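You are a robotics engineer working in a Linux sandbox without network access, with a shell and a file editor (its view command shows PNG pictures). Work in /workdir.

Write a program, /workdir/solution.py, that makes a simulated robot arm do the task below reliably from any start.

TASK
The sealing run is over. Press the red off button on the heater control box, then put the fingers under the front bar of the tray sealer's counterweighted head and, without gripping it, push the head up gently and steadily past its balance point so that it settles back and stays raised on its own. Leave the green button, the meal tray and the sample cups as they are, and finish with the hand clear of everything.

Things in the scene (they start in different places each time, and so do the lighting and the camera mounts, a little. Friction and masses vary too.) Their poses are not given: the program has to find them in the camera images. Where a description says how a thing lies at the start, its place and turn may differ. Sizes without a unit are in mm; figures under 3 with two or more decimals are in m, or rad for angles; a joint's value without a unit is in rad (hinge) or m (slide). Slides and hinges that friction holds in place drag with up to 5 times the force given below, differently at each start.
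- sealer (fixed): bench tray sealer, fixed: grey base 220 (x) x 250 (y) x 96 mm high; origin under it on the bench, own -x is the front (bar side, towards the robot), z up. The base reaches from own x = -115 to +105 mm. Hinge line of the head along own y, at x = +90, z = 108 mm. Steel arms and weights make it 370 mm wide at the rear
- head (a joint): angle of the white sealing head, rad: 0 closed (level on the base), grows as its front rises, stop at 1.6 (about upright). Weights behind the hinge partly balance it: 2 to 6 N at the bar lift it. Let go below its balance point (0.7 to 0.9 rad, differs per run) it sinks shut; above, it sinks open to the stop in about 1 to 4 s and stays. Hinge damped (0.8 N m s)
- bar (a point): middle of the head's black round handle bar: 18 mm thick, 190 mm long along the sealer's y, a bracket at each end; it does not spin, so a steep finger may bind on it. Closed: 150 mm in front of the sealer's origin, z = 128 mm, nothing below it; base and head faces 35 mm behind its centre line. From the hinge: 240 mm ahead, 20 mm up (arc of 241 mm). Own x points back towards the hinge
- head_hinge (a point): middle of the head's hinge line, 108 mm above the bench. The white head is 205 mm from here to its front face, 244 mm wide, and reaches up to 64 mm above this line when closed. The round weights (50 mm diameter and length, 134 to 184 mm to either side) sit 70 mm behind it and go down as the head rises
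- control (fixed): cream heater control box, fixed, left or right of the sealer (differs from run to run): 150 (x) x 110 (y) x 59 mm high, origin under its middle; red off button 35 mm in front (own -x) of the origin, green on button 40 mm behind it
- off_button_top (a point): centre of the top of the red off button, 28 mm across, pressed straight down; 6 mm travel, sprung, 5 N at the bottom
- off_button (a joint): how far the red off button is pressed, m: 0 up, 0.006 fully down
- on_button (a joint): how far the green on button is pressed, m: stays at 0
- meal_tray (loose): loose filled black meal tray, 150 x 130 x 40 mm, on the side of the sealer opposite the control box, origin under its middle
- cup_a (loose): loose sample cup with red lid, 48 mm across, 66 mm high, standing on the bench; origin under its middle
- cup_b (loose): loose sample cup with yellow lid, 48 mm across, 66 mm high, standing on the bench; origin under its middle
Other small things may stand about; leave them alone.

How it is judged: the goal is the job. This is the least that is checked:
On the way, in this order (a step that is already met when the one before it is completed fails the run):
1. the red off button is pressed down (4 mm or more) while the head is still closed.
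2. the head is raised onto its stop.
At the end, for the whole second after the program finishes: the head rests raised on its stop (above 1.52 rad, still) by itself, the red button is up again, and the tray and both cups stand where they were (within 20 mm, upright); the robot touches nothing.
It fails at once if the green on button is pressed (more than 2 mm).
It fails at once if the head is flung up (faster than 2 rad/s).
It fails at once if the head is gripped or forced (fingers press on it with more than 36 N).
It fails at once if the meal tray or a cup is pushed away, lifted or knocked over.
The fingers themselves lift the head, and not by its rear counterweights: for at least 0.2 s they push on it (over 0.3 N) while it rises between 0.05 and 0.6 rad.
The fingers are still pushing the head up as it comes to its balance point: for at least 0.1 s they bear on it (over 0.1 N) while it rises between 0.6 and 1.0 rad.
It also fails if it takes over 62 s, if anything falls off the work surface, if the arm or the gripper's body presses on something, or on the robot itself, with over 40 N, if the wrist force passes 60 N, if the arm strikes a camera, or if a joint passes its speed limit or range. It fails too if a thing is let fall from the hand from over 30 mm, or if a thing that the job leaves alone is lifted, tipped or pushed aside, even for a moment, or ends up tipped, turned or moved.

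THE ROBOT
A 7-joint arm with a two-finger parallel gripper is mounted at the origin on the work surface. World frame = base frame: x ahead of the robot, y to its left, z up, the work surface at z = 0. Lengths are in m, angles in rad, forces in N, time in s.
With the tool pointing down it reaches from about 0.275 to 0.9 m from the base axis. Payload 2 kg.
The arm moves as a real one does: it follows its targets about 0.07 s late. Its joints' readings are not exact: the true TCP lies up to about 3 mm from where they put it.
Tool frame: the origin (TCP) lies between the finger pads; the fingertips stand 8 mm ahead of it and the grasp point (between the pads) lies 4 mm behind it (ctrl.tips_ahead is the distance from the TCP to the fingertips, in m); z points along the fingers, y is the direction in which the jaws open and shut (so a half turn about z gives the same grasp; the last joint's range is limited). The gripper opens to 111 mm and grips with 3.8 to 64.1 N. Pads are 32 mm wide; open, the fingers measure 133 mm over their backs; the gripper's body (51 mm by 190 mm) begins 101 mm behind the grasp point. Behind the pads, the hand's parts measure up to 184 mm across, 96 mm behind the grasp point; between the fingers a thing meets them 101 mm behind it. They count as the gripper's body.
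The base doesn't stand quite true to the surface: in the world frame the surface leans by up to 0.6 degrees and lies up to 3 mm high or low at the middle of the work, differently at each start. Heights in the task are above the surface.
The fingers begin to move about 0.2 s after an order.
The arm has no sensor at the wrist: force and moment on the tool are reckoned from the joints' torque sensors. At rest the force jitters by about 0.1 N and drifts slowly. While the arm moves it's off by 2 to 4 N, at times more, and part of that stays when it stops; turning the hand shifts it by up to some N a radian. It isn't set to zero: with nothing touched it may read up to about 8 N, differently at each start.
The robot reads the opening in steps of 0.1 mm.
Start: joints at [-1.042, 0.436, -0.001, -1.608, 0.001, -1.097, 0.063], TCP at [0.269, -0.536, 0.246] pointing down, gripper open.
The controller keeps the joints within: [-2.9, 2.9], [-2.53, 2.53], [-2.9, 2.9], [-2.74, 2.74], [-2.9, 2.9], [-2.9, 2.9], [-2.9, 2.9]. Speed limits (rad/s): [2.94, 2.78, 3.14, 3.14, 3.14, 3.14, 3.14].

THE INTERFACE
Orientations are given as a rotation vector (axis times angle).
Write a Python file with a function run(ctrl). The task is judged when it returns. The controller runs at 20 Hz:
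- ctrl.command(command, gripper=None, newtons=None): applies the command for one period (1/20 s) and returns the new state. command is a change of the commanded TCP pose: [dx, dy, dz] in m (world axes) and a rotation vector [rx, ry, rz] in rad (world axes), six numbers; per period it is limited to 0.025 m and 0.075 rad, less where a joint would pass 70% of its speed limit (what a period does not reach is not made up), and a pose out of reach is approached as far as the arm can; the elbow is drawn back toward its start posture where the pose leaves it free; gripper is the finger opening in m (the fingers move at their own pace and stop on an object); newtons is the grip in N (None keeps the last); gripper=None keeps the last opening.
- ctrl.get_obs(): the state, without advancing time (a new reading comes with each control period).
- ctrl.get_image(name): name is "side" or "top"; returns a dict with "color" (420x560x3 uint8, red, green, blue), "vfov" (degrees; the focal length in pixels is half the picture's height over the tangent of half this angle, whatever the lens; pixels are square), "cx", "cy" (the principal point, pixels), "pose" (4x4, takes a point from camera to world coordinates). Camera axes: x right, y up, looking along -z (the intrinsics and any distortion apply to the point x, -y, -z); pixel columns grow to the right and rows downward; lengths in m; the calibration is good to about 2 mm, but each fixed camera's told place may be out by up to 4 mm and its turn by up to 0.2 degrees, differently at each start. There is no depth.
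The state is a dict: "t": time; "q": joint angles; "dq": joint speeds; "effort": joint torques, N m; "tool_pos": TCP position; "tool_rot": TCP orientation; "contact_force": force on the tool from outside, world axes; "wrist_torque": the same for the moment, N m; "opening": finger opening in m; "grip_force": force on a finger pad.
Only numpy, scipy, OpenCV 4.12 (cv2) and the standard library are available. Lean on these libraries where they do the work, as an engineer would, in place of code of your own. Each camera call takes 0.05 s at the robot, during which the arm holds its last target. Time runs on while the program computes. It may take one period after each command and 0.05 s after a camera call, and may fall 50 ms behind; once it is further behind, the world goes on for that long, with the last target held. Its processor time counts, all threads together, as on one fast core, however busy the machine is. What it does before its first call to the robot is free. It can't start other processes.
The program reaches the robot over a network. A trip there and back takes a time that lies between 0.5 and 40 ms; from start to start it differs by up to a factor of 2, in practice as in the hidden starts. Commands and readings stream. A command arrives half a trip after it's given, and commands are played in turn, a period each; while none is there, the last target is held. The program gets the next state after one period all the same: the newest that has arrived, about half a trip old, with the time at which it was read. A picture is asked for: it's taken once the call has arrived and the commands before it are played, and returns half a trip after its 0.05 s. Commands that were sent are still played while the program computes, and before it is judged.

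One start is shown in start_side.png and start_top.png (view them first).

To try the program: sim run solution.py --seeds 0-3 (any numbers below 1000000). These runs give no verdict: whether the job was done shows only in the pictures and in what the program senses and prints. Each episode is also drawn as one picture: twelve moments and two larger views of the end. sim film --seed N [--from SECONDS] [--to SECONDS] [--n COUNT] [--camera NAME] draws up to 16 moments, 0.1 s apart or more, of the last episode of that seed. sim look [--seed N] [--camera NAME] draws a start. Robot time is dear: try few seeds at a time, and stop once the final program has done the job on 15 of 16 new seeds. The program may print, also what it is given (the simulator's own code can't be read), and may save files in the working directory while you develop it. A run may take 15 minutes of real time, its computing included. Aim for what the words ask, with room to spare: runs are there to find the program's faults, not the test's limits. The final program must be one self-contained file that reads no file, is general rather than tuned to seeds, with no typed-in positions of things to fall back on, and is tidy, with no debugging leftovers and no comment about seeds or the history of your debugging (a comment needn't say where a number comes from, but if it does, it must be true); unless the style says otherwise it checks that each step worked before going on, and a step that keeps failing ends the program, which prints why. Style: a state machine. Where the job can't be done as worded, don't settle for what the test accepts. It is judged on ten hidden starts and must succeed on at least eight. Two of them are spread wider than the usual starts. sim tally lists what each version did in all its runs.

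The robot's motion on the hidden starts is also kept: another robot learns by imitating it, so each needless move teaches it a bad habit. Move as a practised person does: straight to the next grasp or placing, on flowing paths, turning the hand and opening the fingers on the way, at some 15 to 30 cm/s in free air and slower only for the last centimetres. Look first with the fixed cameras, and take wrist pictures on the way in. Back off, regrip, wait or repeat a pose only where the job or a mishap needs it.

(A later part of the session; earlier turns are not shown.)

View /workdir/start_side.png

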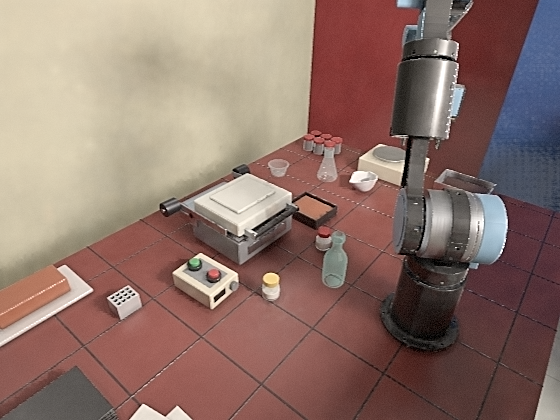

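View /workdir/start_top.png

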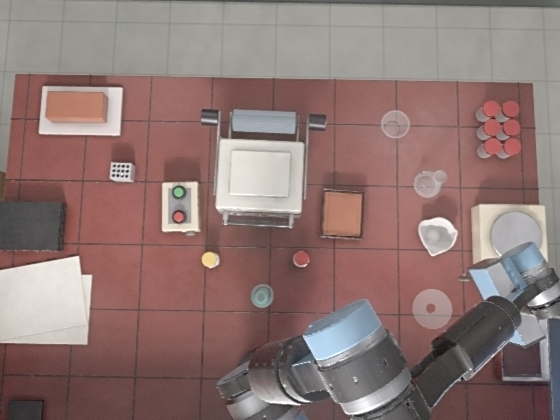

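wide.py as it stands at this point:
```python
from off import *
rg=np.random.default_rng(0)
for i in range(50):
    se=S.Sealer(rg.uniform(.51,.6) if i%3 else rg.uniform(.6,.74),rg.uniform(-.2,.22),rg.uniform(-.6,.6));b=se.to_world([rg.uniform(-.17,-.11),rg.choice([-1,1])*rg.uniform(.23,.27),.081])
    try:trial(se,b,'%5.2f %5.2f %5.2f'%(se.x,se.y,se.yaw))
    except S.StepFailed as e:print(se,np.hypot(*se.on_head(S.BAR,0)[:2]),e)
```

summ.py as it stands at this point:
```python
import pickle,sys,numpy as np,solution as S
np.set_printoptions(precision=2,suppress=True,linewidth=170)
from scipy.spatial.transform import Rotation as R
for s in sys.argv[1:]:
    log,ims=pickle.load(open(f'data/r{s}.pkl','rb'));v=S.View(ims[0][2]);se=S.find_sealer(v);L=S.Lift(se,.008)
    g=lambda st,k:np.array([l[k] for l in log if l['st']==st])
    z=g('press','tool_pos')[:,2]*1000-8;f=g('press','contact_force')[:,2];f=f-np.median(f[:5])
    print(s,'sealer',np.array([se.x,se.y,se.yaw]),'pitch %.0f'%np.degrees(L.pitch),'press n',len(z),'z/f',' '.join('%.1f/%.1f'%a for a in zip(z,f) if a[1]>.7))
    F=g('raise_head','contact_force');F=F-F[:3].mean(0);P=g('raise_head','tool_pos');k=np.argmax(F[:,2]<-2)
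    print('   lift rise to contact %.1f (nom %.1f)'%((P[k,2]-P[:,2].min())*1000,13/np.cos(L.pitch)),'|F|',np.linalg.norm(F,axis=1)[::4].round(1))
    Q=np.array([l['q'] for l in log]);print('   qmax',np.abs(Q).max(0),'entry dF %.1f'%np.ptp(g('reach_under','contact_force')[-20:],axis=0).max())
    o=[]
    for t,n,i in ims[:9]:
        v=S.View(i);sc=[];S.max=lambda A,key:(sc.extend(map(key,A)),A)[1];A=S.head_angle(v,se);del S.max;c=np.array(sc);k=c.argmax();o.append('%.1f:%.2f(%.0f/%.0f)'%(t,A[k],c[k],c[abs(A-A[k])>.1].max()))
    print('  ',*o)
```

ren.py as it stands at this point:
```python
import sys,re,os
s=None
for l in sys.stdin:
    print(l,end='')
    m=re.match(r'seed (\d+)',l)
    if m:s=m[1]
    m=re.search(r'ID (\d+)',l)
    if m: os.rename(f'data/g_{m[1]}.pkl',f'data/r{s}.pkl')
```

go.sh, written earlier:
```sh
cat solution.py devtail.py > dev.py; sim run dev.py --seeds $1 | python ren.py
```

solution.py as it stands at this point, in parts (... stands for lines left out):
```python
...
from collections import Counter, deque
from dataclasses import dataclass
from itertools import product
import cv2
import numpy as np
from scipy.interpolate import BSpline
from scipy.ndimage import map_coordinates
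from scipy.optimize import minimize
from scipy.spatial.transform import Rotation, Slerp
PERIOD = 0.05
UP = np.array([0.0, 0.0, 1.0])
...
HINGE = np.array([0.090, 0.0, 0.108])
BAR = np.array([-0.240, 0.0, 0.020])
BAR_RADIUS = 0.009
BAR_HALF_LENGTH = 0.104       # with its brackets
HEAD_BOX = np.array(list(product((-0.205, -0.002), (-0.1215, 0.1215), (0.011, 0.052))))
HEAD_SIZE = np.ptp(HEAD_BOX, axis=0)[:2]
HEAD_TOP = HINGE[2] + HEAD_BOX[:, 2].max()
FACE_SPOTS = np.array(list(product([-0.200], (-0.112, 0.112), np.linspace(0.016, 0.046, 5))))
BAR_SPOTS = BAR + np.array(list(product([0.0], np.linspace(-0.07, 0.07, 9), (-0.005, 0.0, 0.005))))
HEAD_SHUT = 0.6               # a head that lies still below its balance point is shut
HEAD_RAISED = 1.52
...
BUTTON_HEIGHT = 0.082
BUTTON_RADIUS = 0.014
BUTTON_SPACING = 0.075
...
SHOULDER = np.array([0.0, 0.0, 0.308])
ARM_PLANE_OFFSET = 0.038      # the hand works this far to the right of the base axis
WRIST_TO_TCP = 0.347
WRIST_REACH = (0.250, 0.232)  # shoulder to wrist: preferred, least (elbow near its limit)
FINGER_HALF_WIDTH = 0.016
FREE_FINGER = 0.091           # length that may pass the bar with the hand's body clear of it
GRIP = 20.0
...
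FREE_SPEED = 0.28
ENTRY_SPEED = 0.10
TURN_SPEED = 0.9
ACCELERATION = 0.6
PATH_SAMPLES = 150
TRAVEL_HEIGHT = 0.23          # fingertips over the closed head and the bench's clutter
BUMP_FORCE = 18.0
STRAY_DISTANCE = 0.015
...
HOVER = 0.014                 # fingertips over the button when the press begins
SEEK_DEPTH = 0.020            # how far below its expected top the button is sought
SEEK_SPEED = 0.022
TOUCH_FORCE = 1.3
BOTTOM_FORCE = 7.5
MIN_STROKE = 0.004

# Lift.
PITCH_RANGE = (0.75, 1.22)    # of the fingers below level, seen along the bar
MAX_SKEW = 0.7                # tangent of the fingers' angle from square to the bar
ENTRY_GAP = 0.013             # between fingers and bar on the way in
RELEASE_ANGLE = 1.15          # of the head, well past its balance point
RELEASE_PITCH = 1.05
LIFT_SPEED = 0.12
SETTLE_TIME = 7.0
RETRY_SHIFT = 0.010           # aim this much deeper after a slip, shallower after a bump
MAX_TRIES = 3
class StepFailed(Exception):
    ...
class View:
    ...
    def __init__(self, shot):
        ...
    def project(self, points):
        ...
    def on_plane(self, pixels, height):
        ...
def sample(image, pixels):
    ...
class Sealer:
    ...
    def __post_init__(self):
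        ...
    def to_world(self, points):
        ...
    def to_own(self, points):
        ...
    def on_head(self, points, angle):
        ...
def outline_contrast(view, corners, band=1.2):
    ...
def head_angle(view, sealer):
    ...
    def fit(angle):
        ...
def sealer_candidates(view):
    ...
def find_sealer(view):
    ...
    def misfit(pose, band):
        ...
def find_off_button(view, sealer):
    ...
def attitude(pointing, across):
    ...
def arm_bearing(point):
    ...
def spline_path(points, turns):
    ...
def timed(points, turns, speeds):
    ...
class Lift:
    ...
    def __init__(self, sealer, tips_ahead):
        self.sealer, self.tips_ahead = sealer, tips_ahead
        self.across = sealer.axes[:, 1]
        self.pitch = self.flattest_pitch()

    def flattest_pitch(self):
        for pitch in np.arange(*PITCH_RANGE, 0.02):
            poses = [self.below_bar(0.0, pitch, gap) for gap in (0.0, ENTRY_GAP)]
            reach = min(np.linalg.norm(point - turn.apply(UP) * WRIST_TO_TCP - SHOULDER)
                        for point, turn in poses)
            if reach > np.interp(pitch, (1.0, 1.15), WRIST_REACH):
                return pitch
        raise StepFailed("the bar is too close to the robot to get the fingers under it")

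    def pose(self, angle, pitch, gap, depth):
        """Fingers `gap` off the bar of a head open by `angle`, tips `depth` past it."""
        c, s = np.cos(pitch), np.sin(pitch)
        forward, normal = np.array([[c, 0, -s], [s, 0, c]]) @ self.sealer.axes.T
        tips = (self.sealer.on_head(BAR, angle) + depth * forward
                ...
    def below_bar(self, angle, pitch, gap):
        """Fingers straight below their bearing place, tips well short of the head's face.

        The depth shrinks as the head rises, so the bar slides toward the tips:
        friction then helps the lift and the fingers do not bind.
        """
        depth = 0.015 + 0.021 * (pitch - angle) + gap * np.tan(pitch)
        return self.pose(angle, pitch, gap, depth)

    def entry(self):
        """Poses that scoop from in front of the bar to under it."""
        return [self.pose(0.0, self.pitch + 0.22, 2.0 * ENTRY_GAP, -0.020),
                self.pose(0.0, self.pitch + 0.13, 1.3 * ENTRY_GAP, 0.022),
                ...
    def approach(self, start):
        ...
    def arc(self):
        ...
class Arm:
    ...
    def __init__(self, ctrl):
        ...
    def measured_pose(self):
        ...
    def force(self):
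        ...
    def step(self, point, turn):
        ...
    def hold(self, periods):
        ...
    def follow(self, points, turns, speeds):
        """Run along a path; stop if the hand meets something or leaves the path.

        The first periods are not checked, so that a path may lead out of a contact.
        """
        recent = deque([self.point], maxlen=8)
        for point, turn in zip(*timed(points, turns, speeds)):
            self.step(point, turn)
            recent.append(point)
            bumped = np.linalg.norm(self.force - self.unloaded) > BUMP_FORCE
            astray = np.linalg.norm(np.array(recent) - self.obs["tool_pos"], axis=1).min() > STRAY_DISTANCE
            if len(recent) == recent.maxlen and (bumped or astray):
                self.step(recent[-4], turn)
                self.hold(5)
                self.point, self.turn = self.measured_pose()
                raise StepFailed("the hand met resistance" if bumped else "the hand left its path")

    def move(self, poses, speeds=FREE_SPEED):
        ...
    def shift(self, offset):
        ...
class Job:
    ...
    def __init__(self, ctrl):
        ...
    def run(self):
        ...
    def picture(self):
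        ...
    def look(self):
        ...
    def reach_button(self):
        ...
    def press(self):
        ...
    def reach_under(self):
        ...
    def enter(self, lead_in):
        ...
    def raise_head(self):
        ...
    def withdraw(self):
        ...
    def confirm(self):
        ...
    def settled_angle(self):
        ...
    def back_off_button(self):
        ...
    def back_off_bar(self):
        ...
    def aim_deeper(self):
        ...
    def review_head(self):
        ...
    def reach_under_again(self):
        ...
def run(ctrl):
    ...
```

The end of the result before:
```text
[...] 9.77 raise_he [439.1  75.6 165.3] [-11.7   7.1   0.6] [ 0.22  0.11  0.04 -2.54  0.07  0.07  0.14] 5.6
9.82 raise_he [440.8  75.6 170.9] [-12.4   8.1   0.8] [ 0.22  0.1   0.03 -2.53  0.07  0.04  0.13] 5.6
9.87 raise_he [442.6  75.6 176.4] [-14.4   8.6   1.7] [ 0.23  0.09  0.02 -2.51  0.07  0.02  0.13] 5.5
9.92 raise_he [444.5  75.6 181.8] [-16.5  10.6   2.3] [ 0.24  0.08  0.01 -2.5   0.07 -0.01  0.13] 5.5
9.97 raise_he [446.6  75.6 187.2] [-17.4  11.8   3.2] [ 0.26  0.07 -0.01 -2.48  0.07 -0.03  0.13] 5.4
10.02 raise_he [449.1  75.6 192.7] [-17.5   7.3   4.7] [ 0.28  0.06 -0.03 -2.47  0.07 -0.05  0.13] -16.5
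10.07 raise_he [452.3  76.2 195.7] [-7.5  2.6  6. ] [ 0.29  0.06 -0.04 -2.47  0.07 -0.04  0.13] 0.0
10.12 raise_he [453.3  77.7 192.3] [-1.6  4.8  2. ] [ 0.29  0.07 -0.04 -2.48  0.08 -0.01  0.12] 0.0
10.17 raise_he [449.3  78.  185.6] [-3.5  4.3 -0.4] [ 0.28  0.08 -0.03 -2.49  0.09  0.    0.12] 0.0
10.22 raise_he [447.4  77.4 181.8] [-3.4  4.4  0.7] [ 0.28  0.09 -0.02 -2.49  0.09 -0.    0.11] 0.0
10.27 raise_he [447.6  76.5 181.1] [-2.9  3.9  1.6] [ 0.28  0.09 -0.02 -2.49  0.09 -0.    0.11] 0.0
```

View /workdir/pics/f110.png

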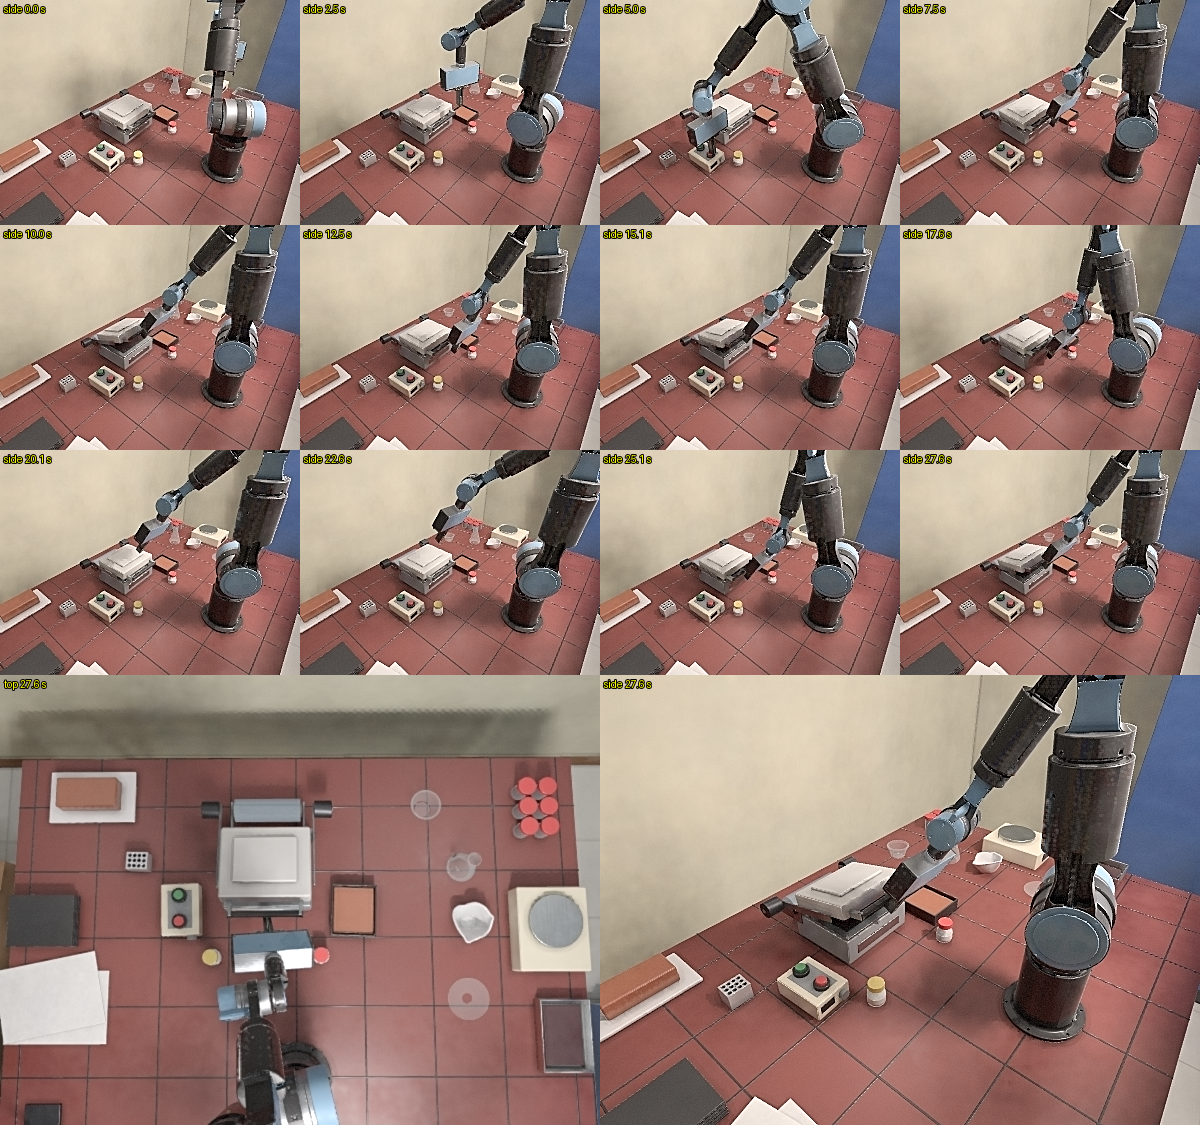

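```bash
cd /workdir; cat > slide.py <<'E'
import numpy as np,solution as S
from scipy.optimize import brentq
# slip of the bar's surface along the fingers, mm per rad of head angle (negative: binding direction), while the fingers are steep
for x in(.54,.59,.62,.68):
    se=S.Sealer(x,0,.09);L=S.Lift(se,.008);P,T,_=L.arc();o=[]
    for ex,ez in((0,0),(-.009,-.004),(-.009,.004),(-.013,0),(.009,.004),(.009,-.004)):
        A=[];D=[];PH=[]
        for p,t in zip(P,T):
            m=t.as_matrix();n=m[:,0];f=np.cross(se.axes[:,1],n);f*=np.sign(f@m[:,2]);c=p+.008*m[:,2]+.016*n+se.axes@[ex,0,ez];ph=np.arcsin(-f[2])
            g=lambda a:(se.on_head(S.BAR,a)-c)@n-.009
            if g(0)>0:continue
            a=brentq(g,0,1.6);A.append(a);D.append((c-se.on_head(S.BAR,a))@f);PH.append(ph-a)
        A,D,PH=map(np.array,(A,D,PH));sl=-(np.diff(D)-.009*np.diff(PH))/np.diff(A)*1e3
        o.append('%5.1f d%4.1f'%(sl[PH[1:]>.45].min(),D[A<1].min()*1e3))
    print('%.0f'%np.degrees(L.pitch),*o,sep=' | ')
E
python slide.py; python - <<'E'
s=open('solution.py').read()
def rep(a,b):
    global s
    assert a in s,a
    s=s.replace(a,b)
i=s.index('        """Fingers straight below their');j=s.index("    def entry")
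s=s[:i]+'''        """Fingers straight below their bearing place, tips well short of the head's face.

        The tips keep one distance behind the bar all along its arc. The bar then
        slides toward them even if the aim is off, so friction helps the lift
        and the fingers do not bind.
        """
        slope = pitch - angle
        overlap = np.interp(self.pitch, STEEP, OVERLAP)
        depth = (overlap + (BAR_RADIUS + gap) * np.sin(slope)) / np.cos(slope)
        return self.pose(angle, pitch, gap, depth)

'''+s[j:]
i=s.index("        self.pitch = self.flattest_pitch()");j=s.index("    def pose(")
s=s[:i]+'''        for pitch in np.arange(*PITCH_RANGE, 0.02):
            self.pitch = pitch
            if self.within_reach():
                return
        raise StepFailed("the bar is too close to the robot to get the fingers under it")

    def within_reach(self):
        poses = [self.below_bar(0.0, self.pitch, gap) for gap in (0.0, ENTRY_GAP)]
        reach = min(np.linalg.norm(point - turn.apply(UP) * WRIST_TO_TCP - SHOULDER)
                    for point, turn in poses)
        return reach > np.interp(self.pitch, STEEP, WRIST_REACH)

'''+s[j:]
rep("MAX_SKEW = 0.7 ","""STEEP = (1.0, 1.17)           # pitches over which reach and overlap go from preferred to least
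OVERLAP = (0.015, 0.010)      # fingertips behind the bar's centre line: preferred, least
MAX_SKEW = 0.7 """)
rep("recent[-4]","recent[-3]")
open('solution.py','w').write(s)
E
echo; python slide.py; export OMP_NUM_THREADS=1; python wide.py > w.txt & python off.py GRIP=20| cut -c1-170; wait; cat w.txt
```

```text
64 |  12.0 d17.7 | -19.5 d16.1 |  -9.8 d 9.2 | -23.9 d10.6 |  24.3 d19.3 |  19.7 d25.9
57 |  11.4 d15.7 | -11.6 d14.6 |  -1.2 d 7.7 | -13.5 d 9.1 |  23.3 d17.7 |  17.8 d24.3
51 |  10.7 d15.2 |  -6.7 d14.1 |   2.8 d 7.2 |  -7.8 d 8.7 |  22.2 d17.0 |  15.9 d23.7
43 |  10.3 d14.5 |  -2.5 d13.6 |   6.8 d 6.6 |  -2.1 d 8.1 |  21.3 d16.1 |  13.8 d22.8

64 |   9.0 d12.8 |  -3.9 d11.9 |   0.6 d 4.9 |  -6.0 d 6.4 |  22.9 d14.3 |  17.8 d21.1
57 |  10.0 d15.3 |  -2.3 d14.4 |   3.3 d 7.5 |  -4.0 d 8.8 |  23.7 d16.8 |  17.6 d23.5
51 |   9.8 d15.2 |  -2.6 d13.9 |   3.7 d 7.2 |  -3.5 d 8.2 |  22.3 d16.4 |  15.4 d23.2
43 |   9.1 d14.8 |  -2.5 d12.8 |   5.3 d 6.9 |  -2.0 d 7.1 |  21.4 d16.0 |  13.1 d22.9
0 pitch 53 r 463 T [2.35 3.   3.25] vat -21 v0.41 q3 0.20 q4 2.66 q5 0.13 q7 0.41 trav 9.2 {'head': 18, 'bar': 12, 'bodybar': 23, 'bottle': 65, 'cup': 48, 'tipz': 50}
1 pitch 43 r 525 T [2.45 2.95 3.15] vat -23 v0.41 q3 0.28 q4 2.64 q5 0.19 q7 0.48 trav 8.9 {'head': 18, 'bar': 13, 'bodybar': 39, 'bottle': 62, 'cup': 49, 'tipz': 59}
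2 pitch 43 r 529 T [2.45 2.9  3.2 ] vat -23 v0.50 q3 0.27 q4 2.69 q5 0.18 q7 0.62 trav 9.4 {'head': 16, 'bar': 13, 'bodybar': 18, 'bottle': 38, 'cup': 25, 'tipz': 57}
3 pitch 51 r 470 T [2.55 3.   3.2 ] vat -23 v0.33 q3 0.29 q4 2.66 q5 0.18 q7 0.48 trav 8.9 {'head': 19, 'bar': 12, 'bodybar': 34, 'bottle': 64, 'cup': 54, 'tipz': 53}
4 pitch 53 r 468 T [2.3  3.05 3.25] vat -22 v0.36 q3 0.19 q4 2.66 q5 0.11 q7 0.45 trav 9.1 {'head': 18, 'bar': 12, 'bodybar': 20, 'bottle': 68, 'cup': 48, 'tipz': 50}
5 pitch 54 r 453 T [4.05 3.   3.3 ] vat -26 v0.32 q3 0.54 q4 2.66 q5 0.24 q7 0.73 trav 8.2 {'head': 19, 'bar': 12, 'bodybar': 35, 'bottle': 66, 'cup': 35, 'tipz': 50}
6 pitch 58 r 448 T [4.15 3.15 3.35] vat -19 v0.31 q3 0.39 q4 2.67 q5 0.20 q7 1.00 trav 8.7 {'head': 18, 'bar': 12, 'bodybar': 11, 'bottle': 50, 'cup': 42, 'tipz': 43}
7 pitch 60 r 430 T [2.1  3.15 3.4 ] vat 33 v0.60 q3 0.20 q4 2.66 q5 0.23 q7 0.61 trav 9.7 {'head': 20, 'bar': 12, 'bodybar': 12, 'bottle': 59, 'cup': 49, 'tipz': 42}
8 pitch 50 r 483 T [3.8 3.  3.2] vat -21 v0.34 q3 0.30 q4 2.66 q5 0.16 q7 0.86 trav 9.1 {'head': 18, 'bar': 13, 'bodybar': 24, 'bottle': 78, 'cup': 46, 'tipz': 53}
9 pitch 52 r 467 T [3.55 3.05 3.25] vat -25 v0.33 q3 0.41 q4 2.67 q5 0.18 q7 0.48 trav 8.6 {'head': 18, 'bar': 12, 'bodybar': 26, 'bottle': 50, 'cup': 53, 'tipz': 51}
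10 pitch 45 r 507 T [2.25 2.95 3.15] vat -24 v0.39 q3 0.18 q4 2.67 q5 0.11 q7 0.36 trav 8.5 {'head': 17, 'bar': 13, 'bodybar': 27, 'bottle': 73, 'cup': 42, 'tipz': 57}
11 pitch 44 r 507 T [3.95 2.95 3.15] vat -23 v0.42 q3 0.33 q4 2.65 q5 0.18 q7 0.85 trav 9.7 {'head': 18, 'bar': 13, 'bodybar': 33, 'bottle': 73, 'cup': 38, 'tipz': 58}
12 pitch 51 r 478 T [2.8  3.   3.25] vat -23 v0.41 q3 0.27 q4 2.65 q5 0.14 q7 0.34 trav 9.0 {'head': 18, 'bar': 12, 'bodybar': 27, 'bottle': 71, 'cup': 52, 'tipz': 52}
13 pitch 54 r 456 T [2.7  3.05 3.3 ] vat 35 v0.36 q3 0.30 q4 2.65 q5 0.18 q7 0.44 trav 9.1 {'head': 19, 'bar': 12, 'bodybar': 31, 'bottle': 66, 'cup': 60, 'tipz': 49}
14 pitch 43 r 533 T [4.05 2.95 3.15] vat -23 v0.43 q3 0.34 q4 2.60 q5 0.19 q7 0.79 trav 9.4 {'head': 18, 'bar': 13, 'bodybar': 36, 'bottle': 71, 'cup': 47, 'tipz': 59}
15 pitch 60 r 448 T [3.95 3.1  3.6 ] vat -19 v0.31 q3 0.31 q4 2.67 q5 0.25 q7 1.07 trav 9.4 {'head': 20, 'bar': 12, 'bodybar': 10, 'bottle': 47, 'cup': 44, 'tipz': 42}
16 pitch 43 r 519 T [2.05 2.9  3.15] vat -23 v0.40 q3 0.17 q4 2.66 q5 0.14 q7 0.23 trav 8.5 {'head': 18, 'bar': 13, 'bodybar': 36, 'bottle': 75, 'cup': 34, 'tipz': 59}
17 pitch 43 r 537 T [3.9  2.9  3.15] vat -23 v0.42 q3 0.44 q4 2.59 q5 0.21 q7 0.45 trav 9.4 {'head': 18, 'bar': 13, 'bodybar': 37, 'bottle': 65, 'cup': 39, 'tipz': 59}
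18 pitch 62 r 450 T [4.4  3.2  3.85] vat -21 v0.34 q3 0.40 q4 2.68 q5 0.43 q7 1.21 trav 11.6 {'head': 21, 'bar': 12, 'bodybar': 9, 'bottle': 50, 'cup': 47, 'tipz': 39}
19 pitch 52 r 481 T [4.4  3.   3.25] vat -25 v0.33 q3 0.46 q4 2.66 q5 0.23 q7 1.04 trav 9.2 {'head': 18, 'bar': 12, 'bodybar': 16, 'bottle': 59, 'cup': 40, 'tipz': 50}
9.176311714913323
 0.69 -0.09 -0.55 pitch 43 r 561 T [2.15 2.95 3.2 ] vat -23 v0.44 q3 0.21 q4 2.60 q5 0.16 q7 0.56 trav 8.6 {'head': 16, 'bar': 13, 'bodybar': 18, 'bottle': 63, 'cup': 21, 'tipz': 57}
 0.56  0.11  0.05 pitch 60 r 426 T [4.25 3.2  3.4 ] vat -19 v0.28 q3 0.48 q4 2.67 q5 0.23 q7 0.93 trav 8.5 {'head': 20, 'bar': 12, 'bodybar': 16, 'bottle': 49, 'cup': 54, 'tipz': 42}
 0.51  0.16 -0.56 pitch 56 r 452 T [4.6  3.3  3.55] vat 76 v0.59 q3 1.44 q4 2.64 q5 0.77 q7 1.45 trav 15.1 {'head': 18, 'bar': 12, 'bodybar': 12, 'bottle': 88, 'cup': 39, 'tipz': 46}
 0.68 -0.07 -0.09 pitch 43 r 530 T [2.2  2.85 3.15] vat -23 v0.41 q3 0.21 q4 2.62 q5 0.13 q7 0.29 trav 8.3 {'head': 19, 'bar': 13, 'bodybar': 49, 'bottle': 75, 'cup': 22, 'tipz': 60}
 0.57  0.07  0.14 pitch 59 r 425 T [2.4  3.15 3.4 ] vat 32 v0.75 q3 0.25 q4 2.66 q5 0.25 q7 0.40 trav 10.0 {'head': 20, 'bar': 12, 'bodybar': 26, 'bottle': 51, 'cup': 42, 'tipz': 44}
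 0.57  0.07  0.23 pitch 59 r 427 T [3.9  3.05 3.4 ] vat -28 v0.31 q3 0.52 q4 2.67 q5 0.22 q7 0.72 trav 7.8 {'head': 19, 'bar': 12, 'bodybar': 28, 'bottle': 52, 'cup': 43, 'tipz': 45}
 0.70  0.02 -0.23 pitch 43 r 558 T [4.25 3.   3.15] vat -23 v0.43 q3 0.32 q4 2.56 q5 0.19 q7 0.89 trav 9.4 {'head': 17, 'bar': 13, 'bodybar': 27, 'bottle': 71, 'cup': 39, 'tipz': 58}
 0.54  0.04 -0.21 pitch 65 r 402 T [4.05 3.2  3.7 ] vat -21 v0.30 q3 0.42 q4 2.69 q5 0.20 q7 1.06 trav 8.6 {'head': 22, 'bar': 12, 'bodybar': 8, 'bottle': 22, 'cup': 50, 'tipz': 37}
Sealer(x=0.5452457100475345, y=0.1739152278420128, yaw=-0.3274108877599443) 0.4603628643243959 the hand left its path
 0.71 -0.10  0.45 pitch 43 r 598 T [2.6  2.9  3.25] vat -23 v0.53 q3 0.37 q4 2.52 q5 0.27 q7 0.79 trav 10.1 {'head': 16, 'bar': 13, 'bodybar': 18, 'bottle': 80, 'cup': 24, 'tipz': 57}
 0.52 -0.01  0.36 pitch 66 r 388 T [3.55 3.15 3.7 ] vat -30 v0.31 q3 0.56 q4 2.71 q5 0.20 q7 0.62 trav 9.9 {'head': 23, 'bar': 12, 'bodybar': 8, 'bottle': -4, 'cup': 34, 'tipz': 35}
 0.53 -0.16  0.10 pitch 62 r 418 T [2.1  3.15 3.5 ] vat 32 v0.58 q3 0.23 q4 2.68 q5 0.15 q7 0.77 trav 9.4 {'head': 21, 'bar': 12, 'bodybar': 9, 'bottle': 59, 'cup': 38, 'tipz': 39}
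 0.63  0.20 -0.16 pitch 44 r 528 T [4.7  3.   3.25] vat -23 v0.52 q3 0.42 q4 2.65 q5 0.23 q7 1.16 trav 11.1 {'head': 16, 'bar': 13, 'bodybar': 17, 'bottle': 34, 'cup': 26, 'tipz': 56}
 0.55  0.20 -0.00 pitch 59 r 447 T [4.55 3.1  3.5 ] vat -19 v0.32 q3 0.53 q4 2.67 q5 0.26 q7 1.14 trav 9.1 {'head': 19, 'bar': 12, 'bodybar': 10, 'bottle': 44, 'cup': 43, 'tipz': 42}
 0.60  0.20 -0.05 pitch 51 r 495 T [2.85 3.05 3.25] vat -24 v0.57 q3 0.27 q4 2.66 q5 0.13 q7 0.58 trav 9.4 {'head': 17, 'bar': 12, 'bodybar': 14, 'bottle': 56, 'cup': 33, 'tipz': 51}
 0.71 -0.03  0.28 pitch 43 r 570 T [2.65 3.   3.15] vat -23 v0.42 q3 0.33 q4 2.54 q5 0.23 q7 0.56 trav 9.1 {'head': 18, 'bar': 13, 'bodybar': 31, 'bottle': 64, 'cup': 42, 'tipz': 58}
 0.52  0.11  0.51 pitch 65 r 391 T [3.95 3.25 3.55] vat -29 v0.32 q3 0.64 q4 2.70 q5 0.25 q7 0.62 trav 9.1 {'head': 23, 'bar': 12, 'bodybar': 10, 'bottle': 21, 'cup': 52, 'tipz': 37}
 0.60  0.20 -0.42 pitch 43 r 531 T [2.95 3.1  3.25] vat -24 v0.52 q3 0.28 q4 2.63 q5 0.74 q7 1.25 trav 12.9 {'head': 16, 'bar': 13, 'bodybar': 18, 'bottle': 44, 'cup': 25, 'tipz': 57}
 0.72  0.00 -0.32 pitch 43 r 575 T [2.5  2.95 3.15] vat -24 v0.41 q3 0.19 q4 2.54 q5 0.11 q7 0.43 trav 8.2 {'head': 17, 'bar': 13, 'bodybar': 23, 'bottle': 74, 'cup': 33, 'tipz': 57}
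 0.56 -0.01  0.52 pitch 61 r 437 T [3.45 3.15 3.65] vat -20 v0.31 q3 0.52 q4 2.69 q5 0.18 q7 0.77 trav 10.4 {'head': 20, 'bar': 12, 'bodybar': 10, 'bottle': 10, 'cup': 23, 'tipz': 41}
 0.57 -0.19  0.26 pitch 57 r 478 T [2.25 3.05 3.55] vat -26 v0.34 q3 0.29 q4 2.66 q5 0.24 q7 0.88 trav 10.3 {'head': 18, 'bar': 12, 'bodybar': 11, 'bottle': 116, 'cup': 21, 'tipz': 44}
 0.73 -0.17  0.41 pitch 43 r 636 T [3.05 2.95 3.25] vat -24 v0.45 q3 0.33 q4 2.42 q5 0.25 q7 0.60 trav 9.0 {'head': 16, 'bar': 13, 'bodybar': 18, 'bottle': 129, 'cup': 24, 'tipz': 57}
 0.55  0.21  0.07 pitch 59 r 444 T [2.75 3.15 3.4 ] vat 35 v0.94 q3 0.29 q4 2.65 q5 0.35 q7 0.82 trav 11.3 {'head': 19, 'bar': 12, 'bodybar': 10, 'bottle': 44, 'cup': 35, 'tipz': 42}
 0.53 -0.15 -0.25 pitch 62 r 401 T [1.9  3.15 3.5 ] vat 30 v0.53 q3 0.19 q4 2.68 q5 0.20 q7 0.43 trav 9.3 {'head': 22, 'bar': 12, 'bodybar': 22, 'bottle': 48, 'cup': 54, 'tipz': 41}
 0.71  0.04 -0.25 pitch 43 r 573 T [2.5  2.95 3.15] vat -23 v0.39 q3 0.20 q4 2.54 q5 0.11 q7 0.40 trav 8.2 {'head': 17, 'bar': 13, 'bodybar': 24, 'bottle': 73, 'cup': 35, 'tipz': 58}
 0.60 -0.04  0.06 pitch 56 r 450 T [3.7 3.1 3.3] vat -26 v0.34 q3 0.42 q4 2.66 q5 0.19 q7 0.65 trav 8.2 {'head': 19, 'bar': 12, 'bodybar': 30, 'bottle': 58, 'cup': 55, 'tipz': 48}
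 0.52 -0.03  0.49 pitch 66 r 403 T [3.35 3.15 3.85] vat -15 v0.41 q3 0.54 q4 2.72 q5 0.21 q7 0.89 trav 12.2 {'head': 23, 'bar': 12, 'bodybar': 8, 'bottle': -17, 'cup': 23, 'tipz': 35}
 0.72 -0.20 -0.16 pitch 43 r 593 T [3.45 2.95 3.15] vat -23 v0.37 q3 0.28 q4 2.45 q5 0.16 q7 0.51 trav 8.1 {'head': 19, 'bar': 13, 'bodybar': 48, 'bottle': 111, 'cup': 25, 'tipz': 60}
 0.53  0.10  0.53 pitch 64 r 406 T [2.65 3.1  3.55] vat 31 v0.79 q3 0.32 q4 2.68 q5 0.21 q7 0.70 trav 10.0 {'head': 22, 'bar': 12, 'bodybar': 9, 'bottle': 24, 'cup': 28, 'tipz': 38}
 0.54 -0.02 -0.01 pitch 64 r 395 T [3.8  3.25 3.55] vat -29 v0.30 q3 0.44 q4 2.69 q5 0.20 q7 0.80 trav 8.8 {'head': 23, 'bar': 12, 'bodybar': 20, 'bottle': 33, 'cup': 65, 'tipz': 40}
 0.64 -0.09  0.44 pitch 44 r 529 T [2.6  3.   3.25] vat -23 v0.52 q3 0.35 q4 2.67 q5 0.25 q7 0.80 trav 10.5 {'head': 16, 'bar': 13, 'bodybar': 17, 'bottle': 59, 'cup': 26, 'tipz': 56}
 0.60 -0.07 -0.38 pitch 56 r 460 T [3.85 3.15 3.3 ] vat -18 v0.31 q3 0.29 q4 2.67 q5 0.16 q7 0.94 trav 8.9 {'head': 18, 'bar': 12, 'bodybar': 14, 'bottle': 70, 'cup': 43, 'tipz': 46}
 0.57  0.20  0.51 pitch 53 r 458 T [4.2  3.05 3.25] vat -18 v0.31 q3 0.60 q4 2.67 q5 0.26 q7 0.64 trav 8.6 {'head': 19, 'bar': 12, 'bodybar': 31, 'bottle': 72, 'cup': 60, 'tipz': 51}
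 0.62  0.08  0.26 pitch 50 r 477 T [3.95 2.95 3.2 ] vat -21 v0.32 q3 0.50 q4 2.66 q5 0.22 q7 0.66 trav 8.8 {'head': 19, 'bar': 13, 'bodybar': 39, 'bottle': 70, 'cup': 30, 'tipz': 54}
 0.59  0.04  0.09 pitch 57 r 443 T [3.9  3.05 3.35] vat -27 v0.31 q3 0.48 q4 2.66 q5 0.22 q7 0.79 trav 7.9 {'head': 19, 'bar': 12, 'bodybar': 31, 'bottle': 61, 'cup': 31, 'tipz': 47}
 0.52  0.21  0.09 pitch 62 r 419 T [4.55 3.15 3.6 ] vat -20 v0.30 q3 0.65 q4 2.68 q5 0.29 q7 1.22 trav 8.7 {'head': 21, 'bar': 12, 'bodybar': 9, 'bottle': 37, 'cup': 21, 'tipz': 39}
 0.74  0.05 -0.22 pitch 43 r 596 T [2.65 2.9  3.15] vat -24 v0.40 q3 0.22 q4 2.48 q5 0.12 q7 0.37 trav 7.8 {'head': 17, 'bar': 13, 'bodybar': 26, 'bottle': 90, 'cup': 31, 'tipz': 58}
 0.56  0.05  0.55 pitch 60 r 435 T [3.6 3.1 3.5] vat -20 v0.30 q3 0.57 q4 2.69 q5 0.21 q7 0.63 trav 9.3 {'head': 20, 'bar': 12, 'bodybar': 10, 'bottle': 18, 'cup': 25, 'tipz': 42}
 0.58 -0.13 -0.13 pitch 57 r 441 T [3.4  3.   3.35] vat -27 v0.31 q3 0.36 q4 2.66 q5 0.16 q7 0.67 trav 7.9 {'head': 19, 'bar': 12, 'bodybar': 32, 'bottle': 62, 'cup': 24, 'tipz': 47}
 0.66  0.17 -0.03 pitch 43 r 534 T [4.55 3.   3.15] vat -23 v0.46 q3 0.39 q4 2.61 q5 0.23 q7 0.94 trav 10.1 {'head': 17, 'bar': 13, 'bodybar': 25, 'bottle': 48, 'cup': 36, 'tipz': 58}
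 0.59 -0.15 -0.51 pitch 54 r 467 T [1.95 3.05 3.3 ] vat -25 v0.34 q3 0.12 q4 2.66 q5 0.09 q7 0.52 trav 9.0 {'head': 18, 'bar': 12, 'bodybar': 15, 'bottle': 86, 'cup': 24, 'tipz': 48}
 0.55 -0.13  0.21 pitch 59 r 439 T [3.25 3.1  3.45] vat -27 v0.33 q3 0.42 q4 2.69 q5 0.16 q7 0.66 trav 9.3 {'head': 19, 'bar': 12, 'bodybar': 10, 'bottle': 30, 'cup': 39, 'tipz': 42}
 0.66  0.01  0.35 pitch 43 r 525 T [2.6  2.9  3.15] vat -23 v0.45 q3 0.32 q4 2.65 q5 0.21 q7 0.58 trav 9.2 {'head': 17, 'bar': 13, 'bodybar': 30, 'bottle': 51, 'cup': 26, 'tipz': 58}
 0.58  0.01  0.59 pitch 58 r 464 T [3.5  3.15 3.55] vat -19 v0.32 q3 0.51 q4 2.68 q5 0.21 q7 0.73 trav 10.4 {'head': 18, 'bar': 12, 'bodybar': 11, 'bottle': 28, 'cup': 31, 'tipz': 43}
 0.58  0.00  0.38 pitch 58 r 446 T [3.7  3.15 3.35] vat -27 v0.33 q3 0.50 q4 2.67 q5 0.20 q7 0.52 trav 8.8 {'head': 18, 'bar': 12, 'bodybar': 13, 'bottle': 31, 'cup': 45, 'tipz': 44}
 0.61  0.15 -0.14 pitch 51 r 492 T [4.55 3.05 3.25] vat -24 v0.37 q3 0.42 q4 2.66 q5 0.23 q7 1.11 trav 9.8 {'head': 17, 'bar': 12, 'bodybar': 14, 'bottle': 54, 'cup': 33, 'tipz': 51}
 0.58  0.00 -0.09 pitch 59 r 431 T [3.95 3.15 3.4 ] vat -27 v0.29 q3 0.40 q4 2.67 q5 0.20 q7 0.86 trav 8.4 {'head': 20, 'bar': 12, 'bodybar': 19, 'bottle': 56, 'cup': 56, 'tipz': 44}
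 0.58  0.14 -0.21 pitch 58 r 466 T [2.7  3.1  3.55] vat 44 v0.83 q3 0.24 q4 2.65 q5 0.25 q7 0.92 trav 11.6 {'head': 18, 'bar': 12, 'bodybar': 11, 'bottle': 42, 'cup': 41, 'tipz': 43}
 0.65 -0.02  0.05 pitch 44 r 502 T [3.7  2.85 3.15] vat -23 v0.41 q3 0.39 q4 2.65 q5 0.19 q7 0.60 trav 9.5 {'head': 19, 'bar': 13, 'bodybar': 49, 'bottle': 74, 'cup': 27, 'tipz': 59}
 0.58  0.16 -0.43 pitch 52 r 493 T [2.8  3.2  3.45] vat -29 v5.27 q3 1.23 q4 2.62 q5 2.90 q7 2.03 trav 21.4 {'head': 18, 'bar': 13, 'bodybar': 14, 'bottle': 32, 'cup': 34, 'tipz': 48}
```

```bash
cd /workdir; python - <<'E'
s=open('solution.py').read()
def rep(a,b):
    global s
    assert a in s,a
    s=s.replace(a,b)
rep("OVERLAP = (0.015, 0.010)      # fingertips behind the bar's centre line: preferred, least","OVERLAP = (0.0165, 0.012)     # fingertips behind the bar's centre line: preferred, least\nEASE_OUT = 0.0025             # overlap given up over the first half of the lift")
rep("STEEP, OVERLAP)","STEEP, OVERLAP) - EASE_OUT * min(2 * angle / RELEASE_ANGLE, 1.0)")
rep('''The tips keep one distance behind the bar all along its arc. The bar then
        slides toward them even if the aim is off, so friction helps the lift
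        and the fingers do not bind.''','''The tips never gain on the hinge as the head rises. The bar then slides
        toward them even if the aim is some millimetres off, so friction helps
        the lift and the fingers do not bind.''')
open('solution.py','w').write(s)
E
python slide.py; OMP_NUM_THREADS=1 python off.py GRIP=20| cut -c1-170; sh go.sh 110; python summ.py 110
cat solution.py devtail.py > fault.py; cat >> fault.py <<E
_L=Lift.__init__
def _i(s,se,t):
    x,y,_=se.to_world([-0.010,0,0]);_L(s,Sealer(x,y,se.yaw),t)
Lift.__init__=_i
E
sim run fault.py --seeds 7 | python ren.py; python summ.py 7
```

```text
64 |   8.6 d12.3 |  -4.2 d11.3 |   0.3 d 4.2 |  -6.3 d 5.7 |  22.4 d13.7 |  17.4 d20.4
57 |  14.4 d14.3 |  -0.4 d13.4 |   7.6 d 6.5 |  -4.4 d 7.7 |  28.4 d15.8 |  22.2 d22.5
51 |  14.4 d14.2 |   1.8 d12.9 |   8.3 d 6.2 |   0.9 d 7.1 |  27.1 d15.4 |  20.2 d22.2
43 |  14.1 d13.8 |   2.2 d11.8 |  10.2 d 5.9 |   2.7 d 6.1 |  21.4 d15.0 |  18.1 d21.9
0 pitch 53 r 463 T [2.35 3.05 3.3 ] vat -22 v0.40 q3 0.20 q4 2.66 q5 0.12 q7 0.41 trav 9.2 {'head': 17, 'bar': 12, 'bodybar': 21, 'bottle': 65, 'cup': 48, 'tipz': 48}
1 pitch 43 r 525 T [2.45 2.95 3.15] vat -23 v0.41 q3 0.28 q4 2.63 q5 0.19 q7 0.48 trav 8.9 {'head': 17, 'bar': 13, 'bodybar': 37, 'bottle': 61, 'cup': 49, 'tipz': 58}
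2 pitch 43 r 529 T [2.45 2.95 3.25] vat -24 v0.49 q3 0.27 q4 2.68 q5 0.21 q7 0.62 trav 9.5 {'head': 15, 'bar': 13, 'bodybar': 17, 'bottle': 38, 'cup': 25, 'tipz': 56}
3 pitch 51 r 470 T [2.55 3.05 3.25] vat -24 v0.33 q3 0.29 q4 2.66 q5 0.18 q7 0.48 trav 8.9 {'head': 17, 'bar': 12, 'bodybar': 31, 'bottle': 64, 'cup': 54, 'tipz': 51}
4 pitch 53 r 468 T [2.3  3.05 3.3 ] vat -22 v0.37 q3 0.19 q4 2.65 q5 0.11 q7 0.45 trav 9.1 {'head': 17, 'bar': 12, 'bodybar': 18, 'bottle': 68, 'cup': 46, 'tipz': 48}
5 pitch 54 r 453 T [4.05 3.05 3.3 ] vat -27 v0.31 q3 0.54 q4 2.66 q5 0.24 q7 0.73 trav 8.2 {'head': 18, 'bar': 12, 'bodybar': 32, 'bottle': 66, 'cup': 35, 'tipz': 48}
6 pitch 58 r 448 T [4.15 3.15 3.45] vat -20 v0.30 q3 0.39 q4 2.67 q5 0.20 q7 1.00 trav 8.7 {'head': 17, 'bar': 12, 'bodybar': 11, 'bottle': 49, 'cup': 42, 'tipz': 41}
7 pitch 60 r 430 T [2.1  3.15 3.45] vat 34 v0.56 q3 0.20 q4 2.66 q5 0.23 q7 0.61 trav 9.8 {'head': 18, 'bar': 12, 'bodybar': 10, 'bottle': 59, 'cup': 46, 'tipz': 39}
8 pitch 50 r 483 T [3.8  3.   3.25] vat -21 v0.34 q3 0.30 q4 2.66 q5 0.16 q7 0.86 trav 9.1 {'head': 16, 'bar': 12, 'bodybar': 22, 'bottle': 77, 'cup': 45, 'tipz': 51}
9 pitch 52 r 467 T [3.55 3.05 3.25] vat -26 v0.34 q3 0.41 q4 2.67 q5 0.18 q7 0.48 trav 8.7 {'head': 17, 'bar': 12, 'bodybar': 24, 'bottle': 50, 'cup': 51, 'tipz': 49}
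10 pitch 45 r 507 T [2.25 2.95 3.2 ] vat -24 v0.39 q3 0.18 q4 2.67 q5 0.11 q7 0.36 trav 8.5 {'head': 16, 'bar': 13, 'bodybar': 25, 'bottle': 71, 'cup': 40, 'tipz': 55}
11 pitch 44 r 507 T [3.95 2.95 3.15] vat -23 v0.42 q3 0.33 q4 2.65 q5 0.18 q7 0.85 trav 9.7 {'head': 16, 'bar': 13, 'bodybar': 31, 'bottle': 72, 'cup': 38, 'tipz': 56}
12 pitch 50 r 478 T [2.8  3.   3.25] vat -23 v0.46 q3 0.27 q4 2.66 q5 0.14 q7 0.31 trav 9.1 {'head': 17, 'bar': 12, 'bodybar': 26, 'bottle': 69, 'cup': 49, 'tipz': 52}
13 pitch 54 r 456 T [2.7  3.05 3.3 ] vat 35 v0.38 q3 0.30 q4 2.65 q5 0.18 q7 0.44 trav 9.2 {'head': 18, 'bar': 12, 'bodybar': 28, 'bottle': 66, 'cup': 59, 'tipz': 47}
14 pitch 43 r 533 T [4.05 2.95 3.15] vat -23 v0.43 q3 0.34 q4 2.60 q5 0.19 q7 0.79 trav 9.4 {'head': 17, 'bar': 13, 'bodybar': 34, 'bottle': 70, 'cup': 46, 'tipz': 57}
15 pitch 59 r 448 T [3.95 3.15 3.6 ] vat -20 v0.33 q3 0.31 q4 2.68 q5 0.30 q7 1.07 trav 9.9 {'head': 18, 'bar': 12, 'bodybar': 10, 'bottle': 45, 'cup': 43, 'tipz': 40}
16 pitch 43 r 519 T [2.05 2.9  3.15] vat -23 v0.40 q3 0.17 q4 2.65 q5 0.14 q7 0.23 trav 8.5 {'head': 17, 'bar': 13, 'bodybar': 34, 'bottle': 74, 'cup': 34, 'tipz': 57}
17 pitch 43 r 537 T [3.9  2.95 3.15] vat -24 v0.41 q3 0.44 q4 2.58 q5 0.21 q7 0.45 trav 9.4 {'head': 17, 'bar': 13, 'bodybar': 35, 'bottle': 64, 'cup': 39, 'tipz': 57}
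18 pitch 61 r 450 T [4.4  3.25 3.85] vat -22 v0.34 q3 0.40 q4 2.68 q5 0.48 q7 1.21 trav 12.0 {'head': 19, 'bar': 12, 'bodybar': 9, 'bottle': 48, 'cup': 46, 'tipz': 38}
19 pitch 52 r 481 T [4.4  3.05 3.25] vat -26 v0.33 q3 0.46 q4 2.65 q5 0.23 q7 1.04 trav 9.2 {'head': 16, 'bar': 12, 'bodybar': 15, 'bottle': 60, 'cup': 38, 'tipz': 48}
9.253843884470559
seed 110: ran (14.12 s, 0.07 s of it while the program computed)
  peaks (forces smoothed over 0.04 s; joint_speed as a share of its limit): {'wrist_N': 11.92, 'joint_speed': 0.29}
  printed:
    The off button was pressed and the head rests on its stop.
    ID 179713181
seed 110 drawn, picture: /workdir/pics/film_72_110.png
1 run
110 sealer [0.59 0.08 0.01] pitch 57 press n 31 z/f 83.2/0.9 82.1/1.0 81.1/3.0 80.0/3.6 79.1/3.7 78.5/4.1 78.1/4.8 77.9/4.6 77.7/4.8 77.5/4.9 77.3/5.0 77.0/5.2 76.8/5.1 76.5/5.3 76.3/5.4 76.1/5.4 75.9/7.5 75.8/12.0
   lift rise to contact 41.9 (nom 23.7) |F| [0.  1.  0.7 1.4 3.1 3.4 4.  3.5 3.9 4.4 3.2 4.3 4.1 3.4 2.1 0.8 1.3]
   qmax [1.04 0.53 0.4  2.67 0.2  1.1  0.89] entry dF 2.1
   0.1:0.00(152/118) 12.6:1.58(94/67) 12.8:1.58(94/67)
seed 7: ran (12.66 s, 0.06 s of it while the program computed)
  peaks (forces smoothed over 0.04 s; joint_speed as a share of its limit): {'wrist_N': 14.3, 'joint_speed': 0.31}
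  printed:
    The off button was pressed and the head rests on its stop.
    ID 175666040
seed 7 drawn, picture: /workdir/pics/film_73_7.png
1 run
7 sealer [ 0.57 -0.06 -0.31] pitch 60 press n 32 z/f 84.5/0.9 83.4/1.3 82.3/1.1 81.3/0.9 80.2/1.5 79.1/2.8 78.1/3.1 77.1/3.3 76.4/3.8 75.9/4.2 75.7/4.4 75.6/4.5 75.4/4.4 75.2/4.7 75.0/4.9 74.8/5.0 74.5/5.1 74.3/5.1 74.1/6.5 74.0/12.6
   lift rise to contact 50.1 (nom 26.1) |F| [0.4 1.3 1.2 1.3 1.1 4.2 5.9 6.8 7.1 7.6 9.3 6.3 8.7 7.4 5.9 4.5 3.4 0.5]
   qmax [1.04 0.48 0.12 2.67 0.09 1.1  0.45] entry dF 2.0
   0.1:0.00(154/114) 10.8:1.43(86/46) 11.1:1.58(107/78) 11.3:1.58(107/77)
```

```bash
cd /workdir; sim run solution.py --seeds 200-207 | grep -v -e drawn -e printed:
```

```text
seed 200: ran (14.02 s)
  peaks (forces smoothed over 0.04 s; joint_speed as a share of its limit): {'wrist_N': 11.45, 'joint_speed': 0.32}
    The off button was pressed and the head rests on its stop.
seed 201: ran (13.95 s)
  peaks (forces smoothed over 0.04 s; joint_speed as a share of its limit): {'wrist_N': 10.98, 'joint_speed': 0.3}
    The off button was pressed and the head rests on its stop.
seed 202: ran (12.47 s)
  peaks (forces smoothed over 0.04 s; joint_speed as a share of its limit): {'wrist_N': 11.95, 'joint_speed': 0.32}
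    The off button was pressed and the head rests on its stop.
seed 203: ran (13.42 s)
  peaks (forces smoothed over 0.04 s; joint_speed as a share of its limit): {'wrist_N': 11.13, 'joint_speed': 0.38}
    The off button was pressed and the head rests on its stop.
seed 204: ran (13.74 s)
  peaks (forces smoothed over 0.04 s; joint_speed as a share of its limit): {'wrist_N': 9.64, 'joint_speed': 0.45}
    The off button was pressed and the head rests on its stop.
seed 205: ran (13.36 s)
  peaks (forces smoothed over 0.04 s; joint_speed as a share of its limit): {'wrist_N': 12.84, 'joint_speed': 0.4}
    The off button was pressed and the head rests on its stop.
seed 206: ran (12.39 s)
  peaks (forces smoothed over 0.04 s; joint_speed as a share of its limit): {'wrist_N': 11.25, 'joint_speed': 0.38}
    The off button was pressed and the head rests on its stop.
seed 207: ran (12.02 s)
  peaks (forces smoothed over 0.04 s; joint_speed as a share of its limit): {'wrist_N': 11.09, 'joint_speed': 0.39}
    The off button was pressed and the head rests on its stop.
8 run
```

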